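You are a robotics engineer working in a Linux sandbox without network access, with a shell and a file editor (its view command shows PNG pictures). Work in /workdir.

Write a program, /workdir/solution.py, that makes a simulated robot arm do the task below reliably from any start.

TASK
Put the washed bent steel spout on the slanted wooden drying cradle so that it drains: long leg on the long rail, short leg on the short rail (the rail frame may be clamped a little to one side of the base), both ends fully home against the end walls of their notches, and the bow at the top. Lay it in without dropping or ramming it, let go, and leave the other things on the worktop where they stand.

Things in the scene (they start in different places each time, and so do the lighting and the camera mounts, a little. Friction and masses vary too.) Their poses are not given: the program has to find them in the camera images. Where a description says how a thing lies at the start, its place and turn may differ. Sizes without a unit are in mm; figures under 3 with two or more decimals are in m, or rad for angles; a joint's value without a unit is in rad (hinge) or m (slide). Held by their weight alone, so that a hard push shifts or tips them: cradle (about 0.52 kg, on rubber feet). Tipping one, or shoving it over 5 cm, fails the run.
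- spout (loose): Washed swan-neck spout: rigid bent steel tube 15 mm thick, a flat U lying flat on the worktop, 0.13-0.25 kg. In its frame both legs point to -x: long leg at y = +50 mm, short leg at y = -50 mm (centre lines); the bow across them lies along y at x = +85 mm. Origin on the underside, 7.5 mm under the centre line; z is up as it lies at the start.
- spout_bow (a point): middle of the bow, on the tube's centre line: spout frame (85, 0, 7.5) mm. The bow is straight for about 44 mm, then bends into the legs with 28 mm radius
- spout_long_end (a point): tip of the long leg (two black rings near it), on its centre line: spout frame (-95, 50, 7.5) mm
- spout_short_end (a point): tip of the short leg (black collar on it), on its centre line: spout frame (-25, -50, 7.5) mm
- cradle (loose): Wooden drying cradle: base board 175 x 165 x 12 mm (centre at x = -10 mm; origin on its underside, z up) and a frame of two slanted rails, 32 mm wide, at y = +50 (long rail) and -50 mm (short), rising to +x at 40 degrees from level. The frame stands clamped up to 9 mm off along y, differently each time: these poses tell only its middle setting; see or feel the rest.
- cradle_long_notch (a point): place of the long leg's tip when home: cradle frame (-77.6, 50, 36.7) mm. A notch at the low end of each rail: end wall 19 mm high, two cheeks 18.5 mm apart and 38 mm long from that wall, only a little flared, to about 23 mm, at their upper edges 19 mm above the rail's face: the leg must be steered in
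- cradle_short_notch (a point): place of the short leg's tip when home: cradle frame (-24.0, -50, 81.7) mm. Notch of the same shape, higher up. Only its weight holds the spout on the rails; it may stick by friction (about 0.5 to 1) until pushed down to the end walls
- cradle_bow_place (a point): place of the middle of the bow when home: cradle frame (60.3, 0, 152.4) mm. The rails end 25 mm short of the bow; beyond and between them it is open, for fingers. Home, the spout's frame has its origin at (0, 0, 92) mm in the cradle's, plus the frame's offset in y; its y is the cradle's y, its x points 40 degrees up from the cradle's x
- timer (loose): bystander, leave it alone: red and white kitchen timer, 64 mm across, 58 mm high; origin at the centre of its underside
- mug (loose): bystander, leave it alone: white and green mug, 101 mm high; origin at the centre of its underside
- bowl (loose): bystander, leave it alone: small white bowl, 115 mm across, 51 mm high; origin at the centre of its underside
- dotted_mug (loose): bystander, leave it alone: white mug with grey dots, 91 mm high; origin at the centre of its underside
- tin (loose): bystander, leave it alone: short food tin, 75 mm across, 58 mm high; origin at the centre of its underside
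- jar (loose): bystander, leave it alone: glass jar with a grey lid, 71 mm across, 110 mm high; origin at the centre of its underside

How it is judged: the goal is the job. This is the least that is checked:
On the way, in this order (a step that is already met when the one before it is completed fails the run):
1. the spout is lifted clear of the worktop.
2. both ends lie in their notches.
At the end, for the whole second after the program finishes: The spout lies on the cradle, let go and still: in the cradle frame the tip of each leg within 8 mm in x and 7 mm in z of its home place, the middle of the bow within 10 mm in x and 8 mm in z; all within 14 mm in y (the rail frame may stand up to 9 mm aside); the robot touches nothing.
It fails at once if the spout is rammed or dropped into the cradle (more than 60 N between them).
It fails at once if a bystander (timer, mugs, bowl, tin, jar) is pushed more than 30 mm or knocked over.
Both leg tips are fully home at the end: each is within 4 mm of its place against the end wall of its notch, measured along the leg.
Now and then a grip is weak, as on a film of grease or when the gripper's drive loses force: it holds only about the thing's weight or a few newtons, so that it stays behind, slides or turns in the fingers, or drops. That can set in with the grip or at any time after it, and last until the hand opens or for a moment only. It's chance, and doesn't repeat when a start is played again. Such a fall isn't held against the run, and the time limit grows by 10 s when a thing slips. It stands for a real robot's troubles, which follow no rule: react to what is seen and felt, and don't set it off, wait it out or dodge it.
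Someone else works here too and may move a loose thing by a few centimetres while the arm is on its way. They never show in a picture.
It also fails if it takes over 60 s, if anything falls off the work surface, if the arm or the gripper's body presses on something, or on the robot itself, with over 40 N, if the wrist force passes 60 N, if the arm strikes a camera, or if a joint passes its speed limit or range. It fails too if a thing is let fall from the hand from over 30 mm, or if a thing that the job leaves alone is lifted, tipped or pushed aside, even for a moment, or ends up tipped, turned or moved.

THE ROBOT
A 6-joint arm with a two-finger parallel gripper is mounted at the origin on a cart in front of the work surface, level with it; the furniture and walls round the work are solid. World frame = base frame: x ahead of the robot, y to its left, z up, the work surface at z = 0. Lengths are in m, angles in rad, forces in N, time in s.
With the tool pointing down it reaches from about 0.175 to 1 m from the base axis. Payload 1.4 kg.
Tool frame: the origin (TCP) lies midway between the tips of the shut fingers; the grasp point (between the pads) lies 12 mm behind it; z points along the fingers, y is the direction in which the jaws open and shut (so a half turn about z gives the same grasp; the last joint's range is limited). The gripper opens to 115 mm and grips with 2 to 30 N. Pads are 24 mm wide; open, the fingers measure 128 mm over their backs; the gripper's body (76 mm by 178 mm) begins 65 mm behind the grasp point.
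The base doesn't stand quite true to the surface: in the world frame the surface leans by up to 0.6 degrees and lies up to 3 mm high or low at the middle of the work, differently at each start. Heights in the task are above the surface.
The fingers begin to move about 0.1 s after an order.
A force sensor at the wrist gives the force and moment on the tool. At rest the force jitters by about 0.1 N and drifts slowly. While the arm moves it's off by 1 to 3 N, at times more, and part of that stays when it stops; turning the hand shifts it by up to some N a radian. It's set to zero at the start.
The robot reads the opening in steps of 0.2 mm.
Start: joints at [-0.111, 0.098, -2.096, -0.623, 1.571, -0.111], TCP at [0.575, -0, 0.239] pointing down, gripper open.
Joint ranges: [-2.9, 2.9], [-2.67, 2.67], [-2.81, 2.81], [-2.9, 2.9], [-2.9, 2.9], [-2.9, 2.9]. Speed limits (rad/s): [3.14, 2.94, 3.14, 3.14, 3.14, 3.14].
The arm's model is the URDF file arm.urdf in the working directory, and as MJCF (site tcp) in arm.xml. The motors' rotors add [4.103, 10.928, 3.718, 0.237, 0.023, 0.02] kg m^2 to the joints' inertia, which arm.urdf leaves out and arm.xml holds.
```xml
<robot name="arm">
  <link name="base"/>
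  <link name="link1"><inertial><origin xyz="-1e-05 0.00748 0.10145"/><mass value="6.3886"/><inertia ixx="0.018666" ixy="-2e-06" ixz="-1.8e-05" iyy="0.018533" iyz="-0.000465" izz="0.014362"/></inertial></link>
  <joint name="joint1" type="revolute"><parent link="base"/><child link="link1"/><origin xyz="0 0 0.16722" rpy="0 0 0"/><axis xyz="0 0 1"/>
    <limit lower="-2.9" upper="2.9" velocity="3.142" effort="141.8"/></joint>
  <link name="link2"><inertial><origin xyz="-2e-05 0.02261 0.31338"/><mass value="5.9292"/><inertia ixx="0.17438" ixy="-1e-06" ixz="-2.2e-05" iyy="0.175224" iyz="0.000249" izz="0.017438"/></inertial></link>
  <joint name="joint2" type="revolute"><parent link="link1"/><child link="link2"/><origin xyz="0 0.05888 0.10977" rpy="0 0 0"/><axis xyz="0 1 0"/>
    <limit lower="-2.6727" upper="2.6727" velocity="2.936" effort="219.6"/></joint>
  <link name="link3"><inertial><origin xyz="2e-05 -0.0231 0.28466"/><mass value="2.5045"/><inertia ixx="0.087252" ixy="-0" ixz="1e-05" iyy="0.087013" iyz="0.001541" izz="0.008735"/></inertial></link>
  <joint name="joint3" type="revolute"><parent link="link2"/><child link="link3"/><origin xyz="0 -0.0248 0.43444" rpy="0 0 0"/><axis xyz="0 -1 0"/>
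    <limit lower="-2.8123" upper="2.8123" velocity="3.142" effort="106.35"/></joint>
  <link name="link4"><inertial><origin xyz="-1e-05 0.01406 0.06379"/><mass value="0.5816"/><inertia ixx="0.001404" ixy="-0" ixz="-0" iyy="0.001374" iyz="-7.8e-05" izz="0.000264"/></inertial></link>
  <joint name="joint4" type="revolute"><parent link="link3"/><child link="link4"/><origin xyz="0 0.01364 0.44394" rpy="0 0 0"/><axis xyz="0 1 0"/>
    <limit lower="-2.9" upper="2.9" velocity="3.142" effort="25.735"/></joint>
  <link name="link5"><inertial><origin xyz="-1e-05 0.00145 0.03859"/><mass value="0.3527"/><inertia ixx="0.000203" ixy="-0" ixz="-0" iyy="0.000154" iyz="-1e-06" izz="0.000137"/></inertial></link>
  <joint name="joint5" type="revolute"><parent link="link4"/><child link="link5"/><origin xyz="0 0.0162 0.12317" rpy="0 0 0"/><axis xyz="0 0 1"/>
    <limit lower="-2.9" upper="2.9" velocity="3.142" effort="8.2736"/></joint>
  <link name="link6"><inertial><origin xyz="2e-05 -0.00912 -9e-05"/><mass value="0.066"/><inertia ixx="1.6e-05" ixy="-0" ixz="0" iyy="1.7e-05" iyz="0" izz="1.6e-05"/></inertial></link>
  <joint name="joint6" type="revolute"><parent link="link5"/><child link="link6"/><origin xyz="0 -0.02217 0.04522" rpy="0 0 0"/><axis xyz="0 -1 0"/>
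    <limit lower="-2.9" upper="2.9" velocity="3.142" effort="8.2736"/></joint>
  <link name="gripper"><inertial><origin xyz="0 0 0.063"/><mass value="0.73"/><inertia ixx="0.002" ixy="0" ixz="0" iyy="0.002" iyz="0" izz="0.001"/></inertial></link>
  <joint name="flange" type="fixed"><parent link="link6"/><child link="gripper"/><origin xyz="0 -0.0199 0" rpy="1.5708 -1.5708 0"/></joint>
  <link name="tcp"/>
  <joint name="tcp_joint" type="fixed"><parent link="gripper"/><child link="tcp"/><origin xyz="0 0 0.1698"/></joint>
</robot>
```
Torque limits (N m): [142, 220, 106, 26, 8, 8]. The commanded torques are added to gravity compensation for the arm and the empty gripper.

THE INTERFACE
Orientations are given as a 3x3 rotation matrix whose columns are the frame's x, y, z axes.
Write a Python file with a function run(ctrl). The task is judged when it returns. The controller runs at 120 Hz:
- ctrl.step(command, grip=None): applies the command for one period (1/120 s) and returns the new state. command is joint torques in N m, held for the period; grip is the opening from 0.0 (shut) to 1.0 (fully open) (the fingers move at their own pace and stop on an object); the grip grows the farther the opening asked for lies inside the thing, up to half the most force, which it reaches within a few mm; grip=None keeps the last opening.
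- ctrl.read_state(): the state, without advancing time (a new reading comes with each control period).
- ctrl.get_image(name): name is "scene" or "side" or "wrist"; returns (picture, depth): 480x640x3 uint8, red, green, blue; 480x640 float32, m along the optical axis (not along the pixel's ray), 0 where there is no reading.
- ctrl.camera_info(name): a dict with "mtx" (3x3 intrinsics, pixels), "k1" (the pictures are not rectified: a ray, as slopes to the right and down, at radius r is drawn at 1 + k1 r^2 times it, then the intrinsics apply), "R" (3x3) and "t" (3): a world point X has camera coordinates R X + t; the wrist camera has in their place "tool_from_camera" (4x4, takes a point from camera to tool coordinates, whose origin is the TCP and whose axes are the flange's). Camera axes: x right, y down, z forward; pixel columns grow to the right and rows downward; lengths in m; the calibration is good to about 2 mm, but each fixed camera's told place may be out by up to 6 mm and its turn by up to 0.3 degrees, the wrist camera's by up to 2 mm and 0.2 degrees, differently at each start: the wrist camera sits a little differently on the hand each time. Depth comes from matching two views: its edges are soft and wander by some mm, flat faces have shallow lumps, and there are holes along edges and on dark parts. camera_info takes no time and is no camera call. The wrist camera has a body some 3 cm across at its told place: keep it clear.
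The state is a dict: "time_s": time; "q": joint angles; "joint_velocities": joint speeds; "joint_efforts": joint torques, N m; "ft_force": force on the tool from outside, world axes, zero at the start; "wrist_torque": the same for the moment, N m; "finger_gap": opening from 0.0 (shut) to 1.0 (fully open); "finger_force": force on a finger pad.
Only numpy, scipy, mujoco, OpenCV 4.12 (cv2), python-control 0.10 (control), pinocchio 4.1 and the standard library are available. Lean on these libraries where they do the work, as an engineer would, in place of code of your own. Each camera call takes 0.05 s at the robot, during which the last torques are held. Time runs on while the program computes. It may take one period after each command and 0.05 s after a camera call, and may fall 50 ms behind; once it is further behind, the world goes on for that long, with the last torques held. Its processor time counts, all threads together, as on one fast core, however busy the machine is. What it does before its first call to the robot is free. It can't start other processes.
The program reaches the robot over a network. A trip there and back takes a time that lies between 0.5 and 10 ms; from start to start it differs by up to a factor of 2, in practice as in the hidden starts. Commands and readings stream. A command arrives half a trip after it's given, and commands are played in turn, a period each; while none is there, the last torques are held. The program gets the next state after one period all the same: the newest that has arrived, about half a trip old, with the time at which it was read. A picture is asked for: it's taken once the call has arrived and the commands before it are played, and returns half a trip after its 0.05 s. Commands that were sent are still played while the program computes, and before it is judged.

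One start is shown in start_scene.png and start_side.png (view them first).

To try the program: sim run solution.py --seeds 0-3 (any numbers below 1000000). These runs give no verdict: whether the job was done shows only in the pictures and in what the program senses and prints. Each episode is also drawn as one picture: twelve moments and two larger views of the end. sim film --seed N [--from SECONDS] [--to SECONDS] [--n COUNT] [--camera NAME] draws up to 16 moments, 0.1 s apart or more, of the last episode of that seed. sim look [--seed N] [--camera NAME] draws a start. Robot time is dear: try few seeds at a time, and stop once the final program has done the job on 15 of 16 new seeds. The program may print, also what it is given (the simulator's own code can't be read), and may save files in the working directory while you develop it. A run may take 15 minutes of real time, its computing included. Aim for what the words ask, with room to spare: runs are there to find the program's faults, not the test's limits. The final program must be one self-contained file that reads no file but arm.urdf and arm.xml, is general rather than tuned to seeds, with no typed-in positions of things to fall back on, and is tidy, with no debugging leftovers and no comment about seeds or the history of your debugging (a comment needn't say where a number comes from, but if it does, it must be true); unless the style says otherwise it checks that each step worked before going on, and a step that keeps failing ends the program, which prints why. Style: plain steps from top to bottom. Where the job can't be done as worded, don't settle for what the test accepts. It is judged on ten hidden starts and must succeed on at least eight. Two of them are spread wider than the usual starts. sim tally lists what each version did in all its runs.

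```bash
cd /workdir; ls -la; cat arm.xml; sim --help; nproc
```

View /workdir/start_scene.png

View /workdir/start_side.png

```text
total 840
drwxr-xr-x  3 agent agent   4096 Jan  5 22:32 .
drwxr-xr-x 23 root  root    4096 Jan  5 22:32 ..
-rw-r--r--  1 agent agent   3050 Jan  1  1970 arm.urdf
-rw-r--r--  1 agent agent   2087 Jan  1  1970 arm.xml
drwxr-xr-x  2 agent agent   4096 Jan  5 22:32 pics
-rw-r--r--  1 agent agent 434980 Jan  1  1970 start_scene.png
-rw-r--r--  1 agent agent 398408 Jan  1  1970 start_side.png
<mujoco model="arm">
  <compiler angle="radian" eulerseq="XYZ"/>
  <worldbody>
    <body name="link1" pos="0 0 0.16722" euler="0 0 0">
      <joint name="joint1" axis="0 0 1" range="-2.9 2.9" armature="4.1"/>
      <inertial pos="-1e-05 0.00748 0.10145" mass="6.3886" fullinertia="0.018666 0.018533 0.014362 -2e-06 -1.8e-05 -0.000465"/>
      <body name="link2" pos="0 0.05888 0.10977" euler="0 0 0">
        <joint name="joint2" axis="0 1 0" range="-2.6727 2.6727" armature="10.9"/>
        <inertial pos="-2e-05 0.02261 0.31338" mass="5.9292" fullinertia="0.17438 0.175224 0.017438 -1e-06 -2.2e-05 0.000249"/>
        <body name="link3" pos="0 -0.0248 0.43444" euler="0 0 0">
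          <joint name="joint3" axis="0 -1 0" range="-2.8123 2.8123" armature="3.72"/>
          <inertial pos="2e-05 -0.0231 0.28466" mass="2.5045" fullinertia="0.087252 0.087013 0.008735 -0 1e-05 0.001541"/>
          <body name="link4" pos="0 0.01364 0.44394" euler="0 0 0">
            <joint name="joint4" axis="0 1 0" range="-2.9 2.9" armature="0.237"/>
            <inertial pos="-1e-05 0.01406 0.06379" mass="0.5816" fullinertia="0.001404 0.001374 0.000264 -0 -0 -7.8e-05"/>
            <body name="link5" pos="0 0.0162 0.12317" euler="0 0 0">
              <joint name="joint5" axis="0 0 1" range="-2.9 2.9" armature="0.0234"/>
              <inertial pos="-1e-05 0.00145 0.03859" mass="0.3527" fullinertia="0.000203 0.000154 0.000137 -0 -0 -1e-06"/>
              <body name="link6" pos="0 -0.02217 0.04522" euler="0 0 0">
                <joint name="joint6" axis="0 -1 0" range="-2.9 2.9" armature="0.0195"/>
                <inertial pos="2e-05 -0.00912 -9e-05" mass="0.066" fullinertia="1.6e-05 1.7e-05 1.6e-05 -0 0 0"/>
                <body name="gripper" pos="0 -0.0199 0" euler="1.5708 -1.5708 0">
                  <inertial pos="0 0 0.063" mass="0.73" diaginertia="0.002 0.002 0.001"/>
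                  <site name="tcp" pos="0 0 0.1698"/>
                </body>
              </body>
            </body>
          </body>
        </body>
      </body>
    </body>
  </worldbody>
</mujoco>usage: sim [-h] {run,look,film,tally} ...

positional arguments:
  {run,look,film,tally}

options:
  -h, --help            show this help message and exit
4
```

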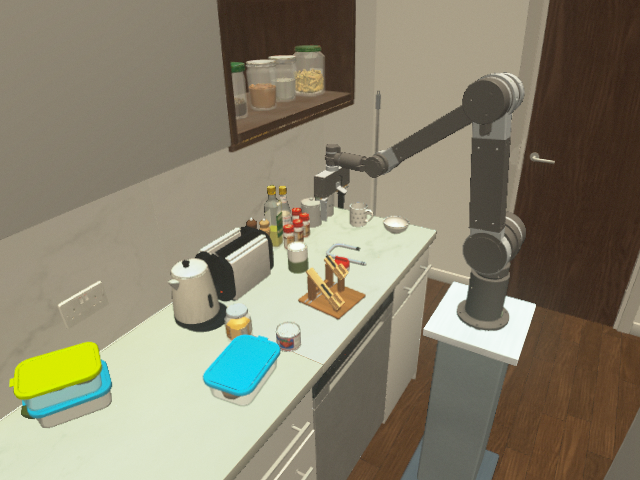

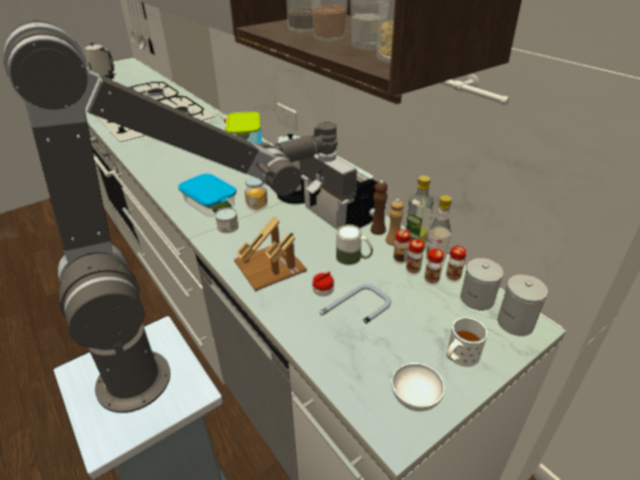

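```bash
cd /workdir; for c in run look film tally; do sim $c --help; done; sim tally; ls pics; for s in 0 1 2 3 4 5; do sim look --seed $s --camera side; done; sim look --seed 0 --camera wrist
```

```text
usage: sim run [-h] [--seeds SEEDS] [--film] program

positional arguments:
  program

options:
  -h, --help     show this help message and exit
  --seeds SEEDS
  --film
usage: sim look [-h] [--seed SEED] [--camera CAMERA]

options:
  -h, --help       show this help message and exit
  --seed SEED
  --camera CAMERA
usage: sim film [-h] [--seed SEED] [--from START] [--to STOP] [--n N]
                [--camera CAMERA]

options:
  -h, --help       show this help message and exit
  --seed SEED
  --from START
  --to STOP
  --n N
  --camera CAMERA
usage: sim tally [-h] [program]

positional arguments:
  program

options:
  -h, --help  show this help message and exit
no runs yet
picture: /workdir/pics/look_1.png
picture: /workdir/pics/look_2.png
picture: /workdir/pics/look_3.png
picture: /workdir/pics/look_4.png
picture: /workdir/pics/look_5.png
picture: /workdir/pics/look_6.png
picture: /workdir/pics/look_7.png
```

```bash
cd /workdir; python3 -c "
import cv2,numpy as np
im=[cv2.imread(f'pics/look_{i}.png') for i in range(1,7)]
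print(im[0].shape)
cv2.imwrite('m.png',np.vstack([np.hstack(im[:3]),np.hstack(im[3:])]))"
```

View /workdir/m.png

View /workdir/pics/look_7.png

```text
(480, 640, 3)
```

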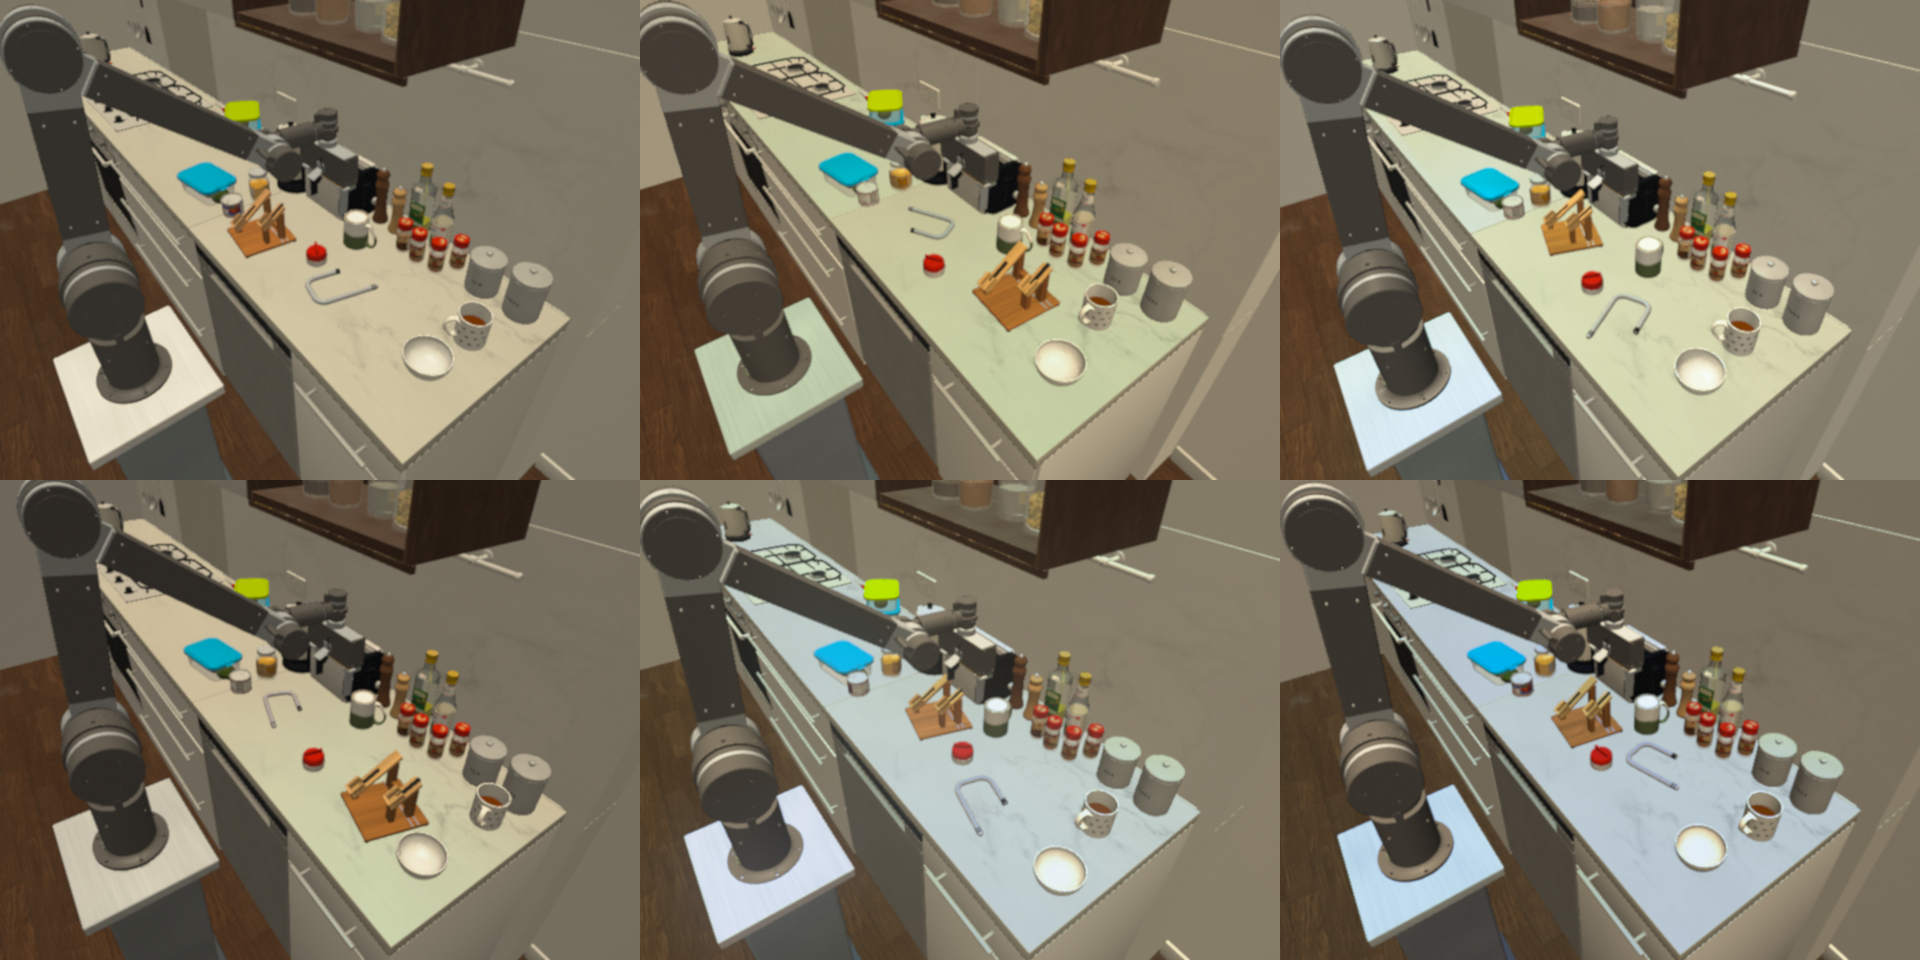

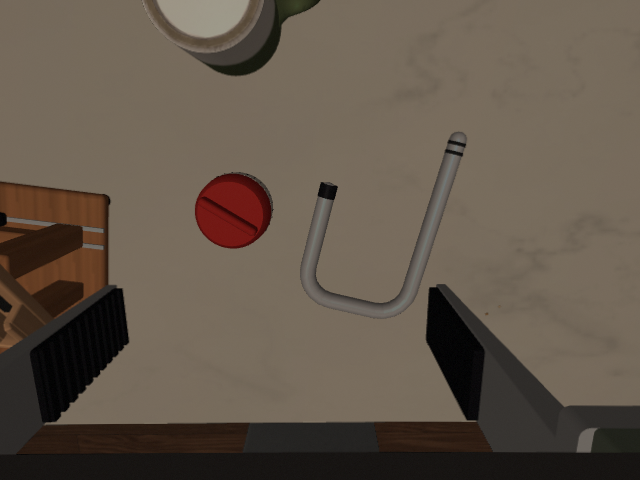

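```bash
cd /workdir; mkdir -p dev data; cat > dev/probe0.py <<'E'
import numpy as np, pickle, mujoco
def run(ctrl):
    s=ctrl.read_state(); print(s)
    out={'s':s}
    for n in ['scene','side','wrist']:
        out[n]=(ctrl.camera_info(n),ctrl.get_image(n)); print(n,out[n][0]); print(ctrl.read_state()['time_s'])
    for i in range(10):
        s=ctrl.step(np.zeros(6)); print(s['time_s'],s['q'],s['joint_velocities'])
    pickle.dump(out,open('data/p0.pkl','wb'))
E
time sim run dev/probe0.py --seeds 0; python3 -c "
import mujoco,numpy as np
np.set_printoptions(precision=3,suppress=True)
m=mujoco.MjModel.from_xml_path('arm.xml');d=mujoco.MjData(m);d.qpos[:]=[-0.111, 0.098, -2.096, -0.623, 1.571, -0.111];mujoco.mj_forward(m,d);print(d.site_xpos,d.site_xmat.reshape(3,3),d.xpos,mujoco.__version__)"; python3 -c "import matplotlib; print('mpl')"
```

```text
seed 0: ran (1.53 s)
  peaks (forces smoothed over 0.04 s; joint_speed as a share of its limit): {'wrist_N': 0.08, 'joint_speed': 0.0}
  printed:
    {'time_s': 0.0, 'q': array([-0.11140319,  0.09858426, -2.097144  , -0.62241989,  1.57080278,
           -0.11141675]), 'joint_velocities': array([ 1.51264099e-03, -8.74452086e-04, -3.05411759e-03, -1.26272550e-03,
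           -2.51904385e-03, -9.90623446e-05]), 'joint_efforts': array([-8.60857927e-02, -1.75804003e+01,  1.41155489e+01, -2.30381414e+00,
           -9.28476253e-03,  7.99256195e-03]), 'ft_force': array([0., 0., 0.]), 'wrist_torque': array([-3.01709311e-05, -4.24514640e-04,  2.56793321e-04]), 'finger_force': 0.0, 'finger_gap': 0.9994613379669852}
    scene {'mtx': array([[464.33248805,   0.        , 322.29108285],
           [  0.        , 464.33248805, 245.21107866],
           [  0.        ,   0.        ,   1.        ]]), 'k1': -0.09571335503380486, 'R': array([[-0.85532548, -0.51748166, -0.02512081],
           [-0.23752058,  0.43475715, -0.86866   ],
           [ 0.46043707, -0.73702032, -0.49477141]]), 't': array([0.51080395, 0.20126751, 1.49589529])}
    0.05
    side {'mtx': array([[458.71075432,   0.        , 316.27038971],
           [  0.        , 458.71075432, 228.91804342],
           [  0.        ,   0.        ,   1.        ]]), 'k1': -0.029511550561862627, 'R': array([[ 0.79911539, -0.60072531, -0.02331739],
           [-0.36867846, -0.45906059, -0.80829423],
           [ 0.47485871,  0.65451698, -0.58831686]]), 't': array([-0.42129694,  0.33394806,  1.0654961 ])}
    0.1
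    wrist {'mtx': array([[418.24133468,   0.        , 321.50842721],
           [  0.        , 418.24133468, 239.5272972 ],
           [  0.        ,   0.        ,   1.        ]]), 'k1': 0.011894930716129857, 'tool_from_camera': array([[ 4.04013234e-04, -9.69104038e-01, -2.46651984e-01,
             6.70710072e-02],
           [ 9.99999842e-01,  4.88247305e-04, -2.80351543e-04,
             1.76578461e-02],
           [ 3.92116978e-04, -2.46651831e-01,  9.69104081e-01,
            -1.49111920e-01],
           [ 0.00000000e+00,  0.00000000e+00,  0.00000000e+00,
             1.00000000e+00]])}
    0.15
    0.1583 [-0.11139035  0.09859698 -2.09715284 -0.62242212  1.57080038 -0.1113962 ] [ 0.00374218 -0.00231262 -0.00055424 -0.0003067  -0.0011973   0.00131363]
    0.1667 [-0.11138915  0.0985931  -2.09714825 -0.62242315  1.57080305 -0.11139857] [-7.31402787e-05  5.07450210e-04  3.51212713e-03  1.64020276e-03
     -1.84457531e-03  1.19243955e-03]
    0.175 [-0.11140132  0.09859231 -2.09715631 -0.62241145  1.5708125  -0.11139025] [-0.00023071  0.0009623   0.00077131 -0.00169077  0.00055748  0.00030292]
    0.1833 [-0.11139027  0.09859802 -2.09715677 -0.62242495  1.57080375 -0.11139853] [ 0.00117442  0.00129408  0.00095071 -0.00227542  0.00110166  0.00245447]
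    0.1917 [-0.11139535  0.09858554 -2.09715375 -0.622417    1.57080438 -0.11139883] [-2.87778741e-03 -4.67829438e-04 -3.98654318e-04 -6.41024936e-04
     -3.36502681e-04 -9.54084495e-06]
    0.2 [-0.11139373  0.09858851 -2.09715228 -0.62243174  1.57080244 -0.11140571] [ 0.00019236  0.00177436 -0.00038835 -0.00118801  0.00058365 -0.00279309]
    0.2083 [-0.11138829  0.09858558 -2.09715525 -0.62240609  1.57081272 -0.11139632] [-2.87072424e-03 -1.53945348e-05 -1.08642076e-03 -2.23148675e-03
      3.50650670e-03  3.37235160e-04]
    0.2167 [-0.11139637  0.09859054 -2.097166   -0.62242038  1.57080706 -0.11141082] [ 0.00144384 -0.00297914  0.00102317  0.00126635  0.00022254  0.00096052]
    0.225 [-0.11139939  0.09858757 -2.09716497 -0.62242832  1.5707969  -0.11139291] [-0.00065376 -0.00268358 -0.00096706 -0.00062444  0.00101437  0.00069407]
    0.2333 [-0.1113984   0.09858857 -2.09715804 -0.62241339  1.57080307 -0.11139676] [-0.00037292  0.00071539  0.00323783 -0.00203256 -0.00269865 -0.00330905]
seed 0 drawn, picture: /workdir/pics/film_1_0.png
1 run
[[0.575 0.    0.238]] [[ 1. -0. -0.]
 [-0. -1.  0.]
 [-0. -0. -1.]] [[0.    0.    0.   ]
 [0.    0.    0.167]
 [0.007 0.059 0.277]
 [0.046 0.029 0.709]
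 [0.406 0.003 0.45 ]
 [0.53  0.005 0.45 ]
 [0.575 0.    0.428]
 [0.575 0.    0.408]] 3.10.0
mpl

real	0m6.620s
user	0m0.027s
sys	0m0.004s
```

```bash
cd /workdir; cat > dev/v0.py <<'E'
import pickle,numpy as np,mujoco,matplotlib; matplotlib.use('Agg'); import matplotlib.pyplot as plt
o=pickle.load(open('data/p0.pkl','rb'))
m=mujoco.MjModel.from_xml_path('arm.xml');d=mujoco.MjData(m);d.qpos[:]=o['s']['q'];mujoco.mj_forward(m,d)
T=np.eye(4);T[:3,:3]=d.site_xmat.reshape(3,3);T[:3,3]=d.site_xpos[0]
fig,ax=plt.subplots(2,3,figsize=(21,13))
for i,n in enumerate(['scene','side','wrist']):
    info,(im,dp)=o[n];K=info['mtx'];u,v=np.meshgrid(np.arange(640),np.arange(480))
    xd=(u-K[0,2])/K[0,0];yd=(v-K[1,2])/K[1,1];x,y=xd,yd
    for _ in range(10):
        f=1+info['k1']*(x*x+y*y);x,y=xd/f,yd/f
    P=np.stack([x*dp,y*dp,dp],-1)
    if n=='wrist': C=T@info['tool_from_camera'];W=P@C[:3,:3].T+C[:3,3]
    else: W=(P-info['t'])@info['R']; print(-info['t']@info['R'])
    z=np.where(dp>0,W[...,2],np.nan)
    ax[0,i].imshow(z,vmin=-.01,vmax=.03,cmap='turbo')
    k=(dp>0)&(W[...,2]>-.02)&(W[...,2]<.7)
    s=ax[1,i].scatter(W[k][:,0],W[k][:,1],c=W[k][:,2],s=1,cmap='turbo',vmin=0,vmax=.6);ax[1,i].set_xlim(0,1.1);ax[1,i].set_ylim(-.7,.7);ax[1,i].set_aspect(1);ax[1,i].grid()
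plt.colorbar(s);plt.tight_layout();plt.savefig('m.png',dpi=90)
E
python3 dev/v0.py
```

View /workdir/m.png

```text
[-0.20405684  1.27933442  0.92779107]
[-0.04617577 -0.79716663  0.88695407]
```

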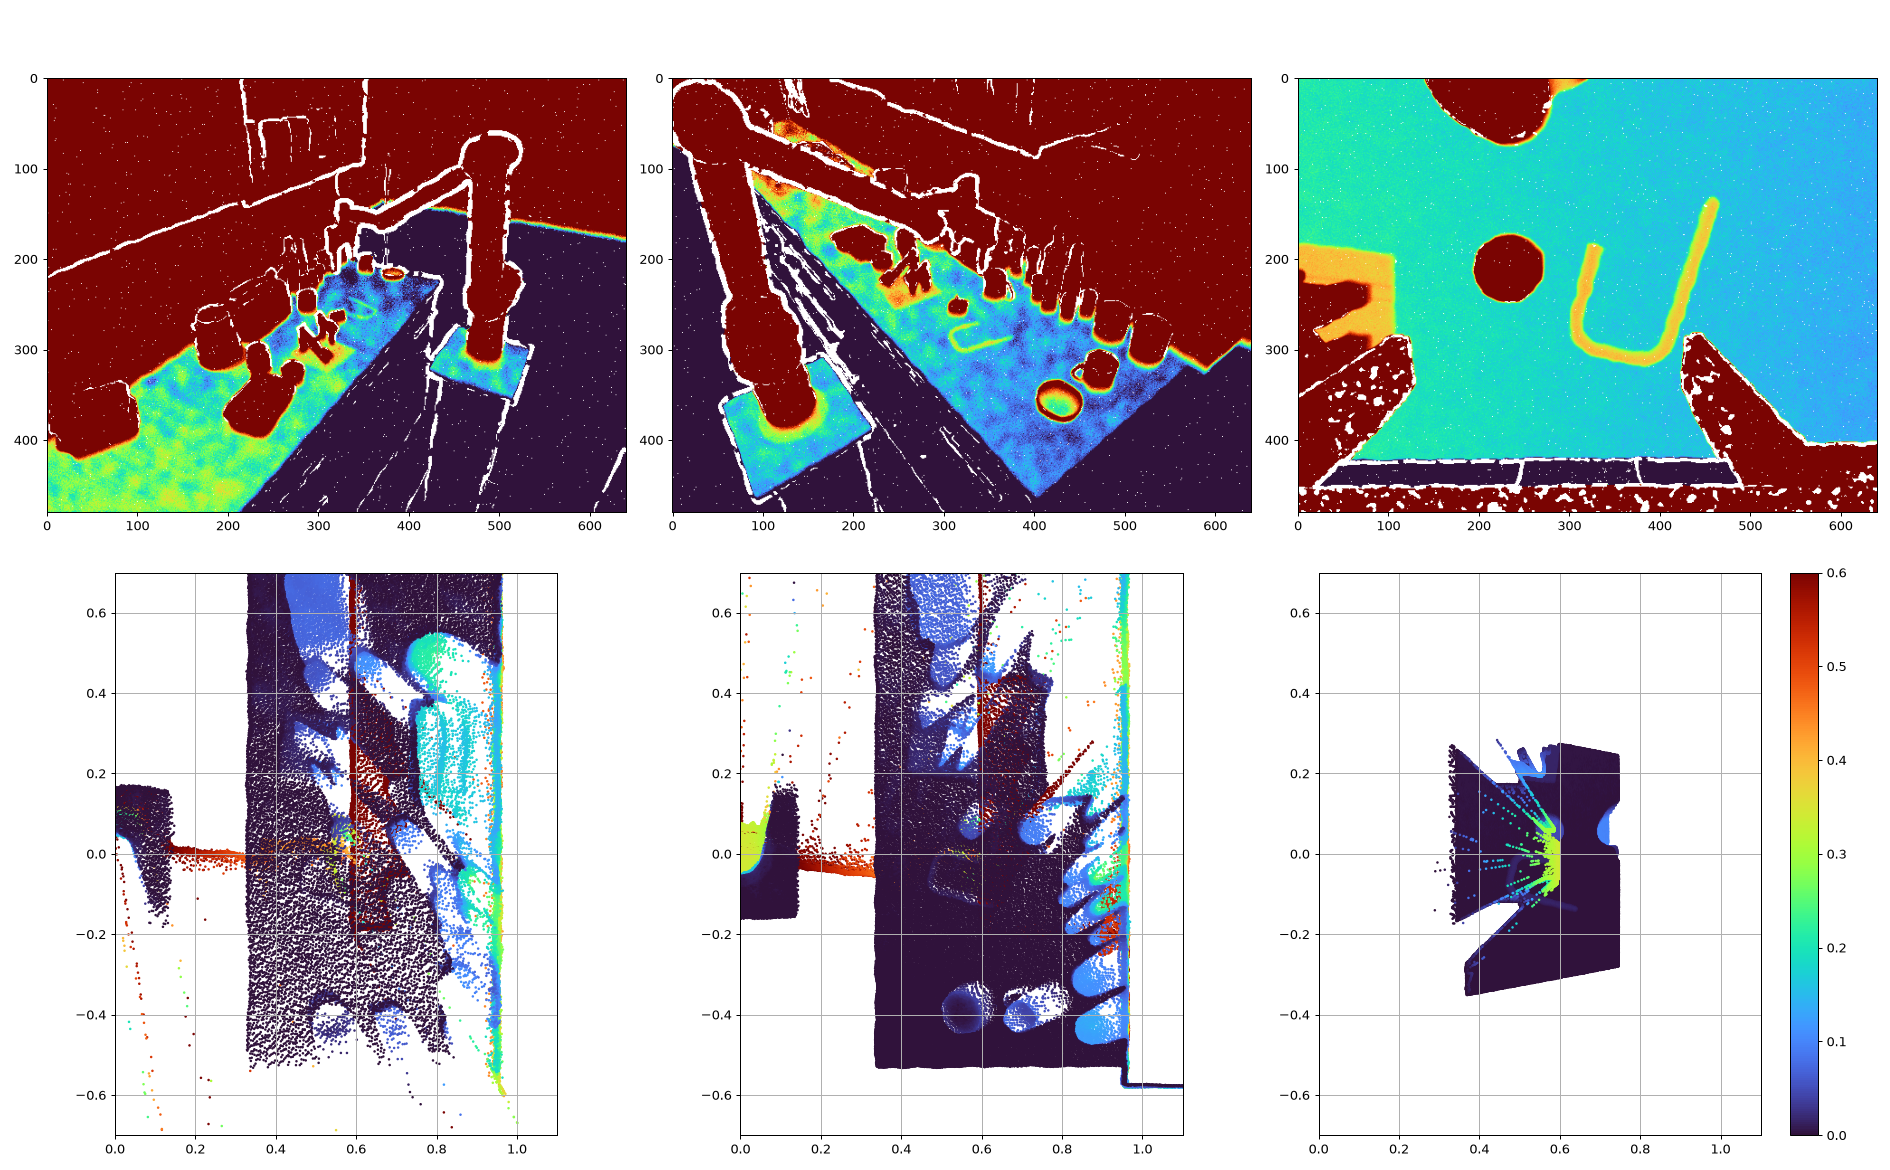

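```bash
cd /workdir; cat >> dev/v0.py <<'E'
fig,ax=plt.subplots(2,2,figsize=(18,13))
for i,n in enumerate(['scene','side']):
    info,(im,dp)=o[n];K=info['mtx']
    xd=(u-K[0,2])/K[0,0];yd=(v-K[1,2])/K[1,1];x,y=xd,yd
    for _ in range(10):
        f=1+info['k1']*(x*x+y*y);x,y=xd/f,yd/f
    Wc=((np.stack([x*dp,y*dp,dp],-1)-info['t'])@info['R']);k=(dp>0)&(abs(Wc[...,1])<.7)&(Wc[...,0]<.94)&(Wc[...,2]>-.02)&(Wc[...,0]>-.1)
    ax[0,i].scatter(Wc[k][:,0],Wc[k][:,2],c=im[k]/255,s=2);ax[1,i].scatter(Wc[k][:,1],Wc[k][:,2],c=im[k]/255,s=2)
for a in ax.flat:a.grid();a.set_aspect(1)
plt.tight_layout();plt.savefig('m.png',dpi=90)
for uv in [(458,135),(328,186),(358,307),(430,230)]: print(W[uv[1],uv[0]])
E
python3 dev/v0.py
```

View /workdir/m.png

```text
[-0.20405684  1.27933442  0.92779107]
[-0.04617577 -0.79716663  0.88695407]
[ 0.63899158 -0.13545992  0.01246014]
[ 0.64166549 -0.01761576  0.38624361]
[ 0.48019692 -0.05218332  0.01630367]
[ 0.55553243 -0.1157815   0.01641082]
```

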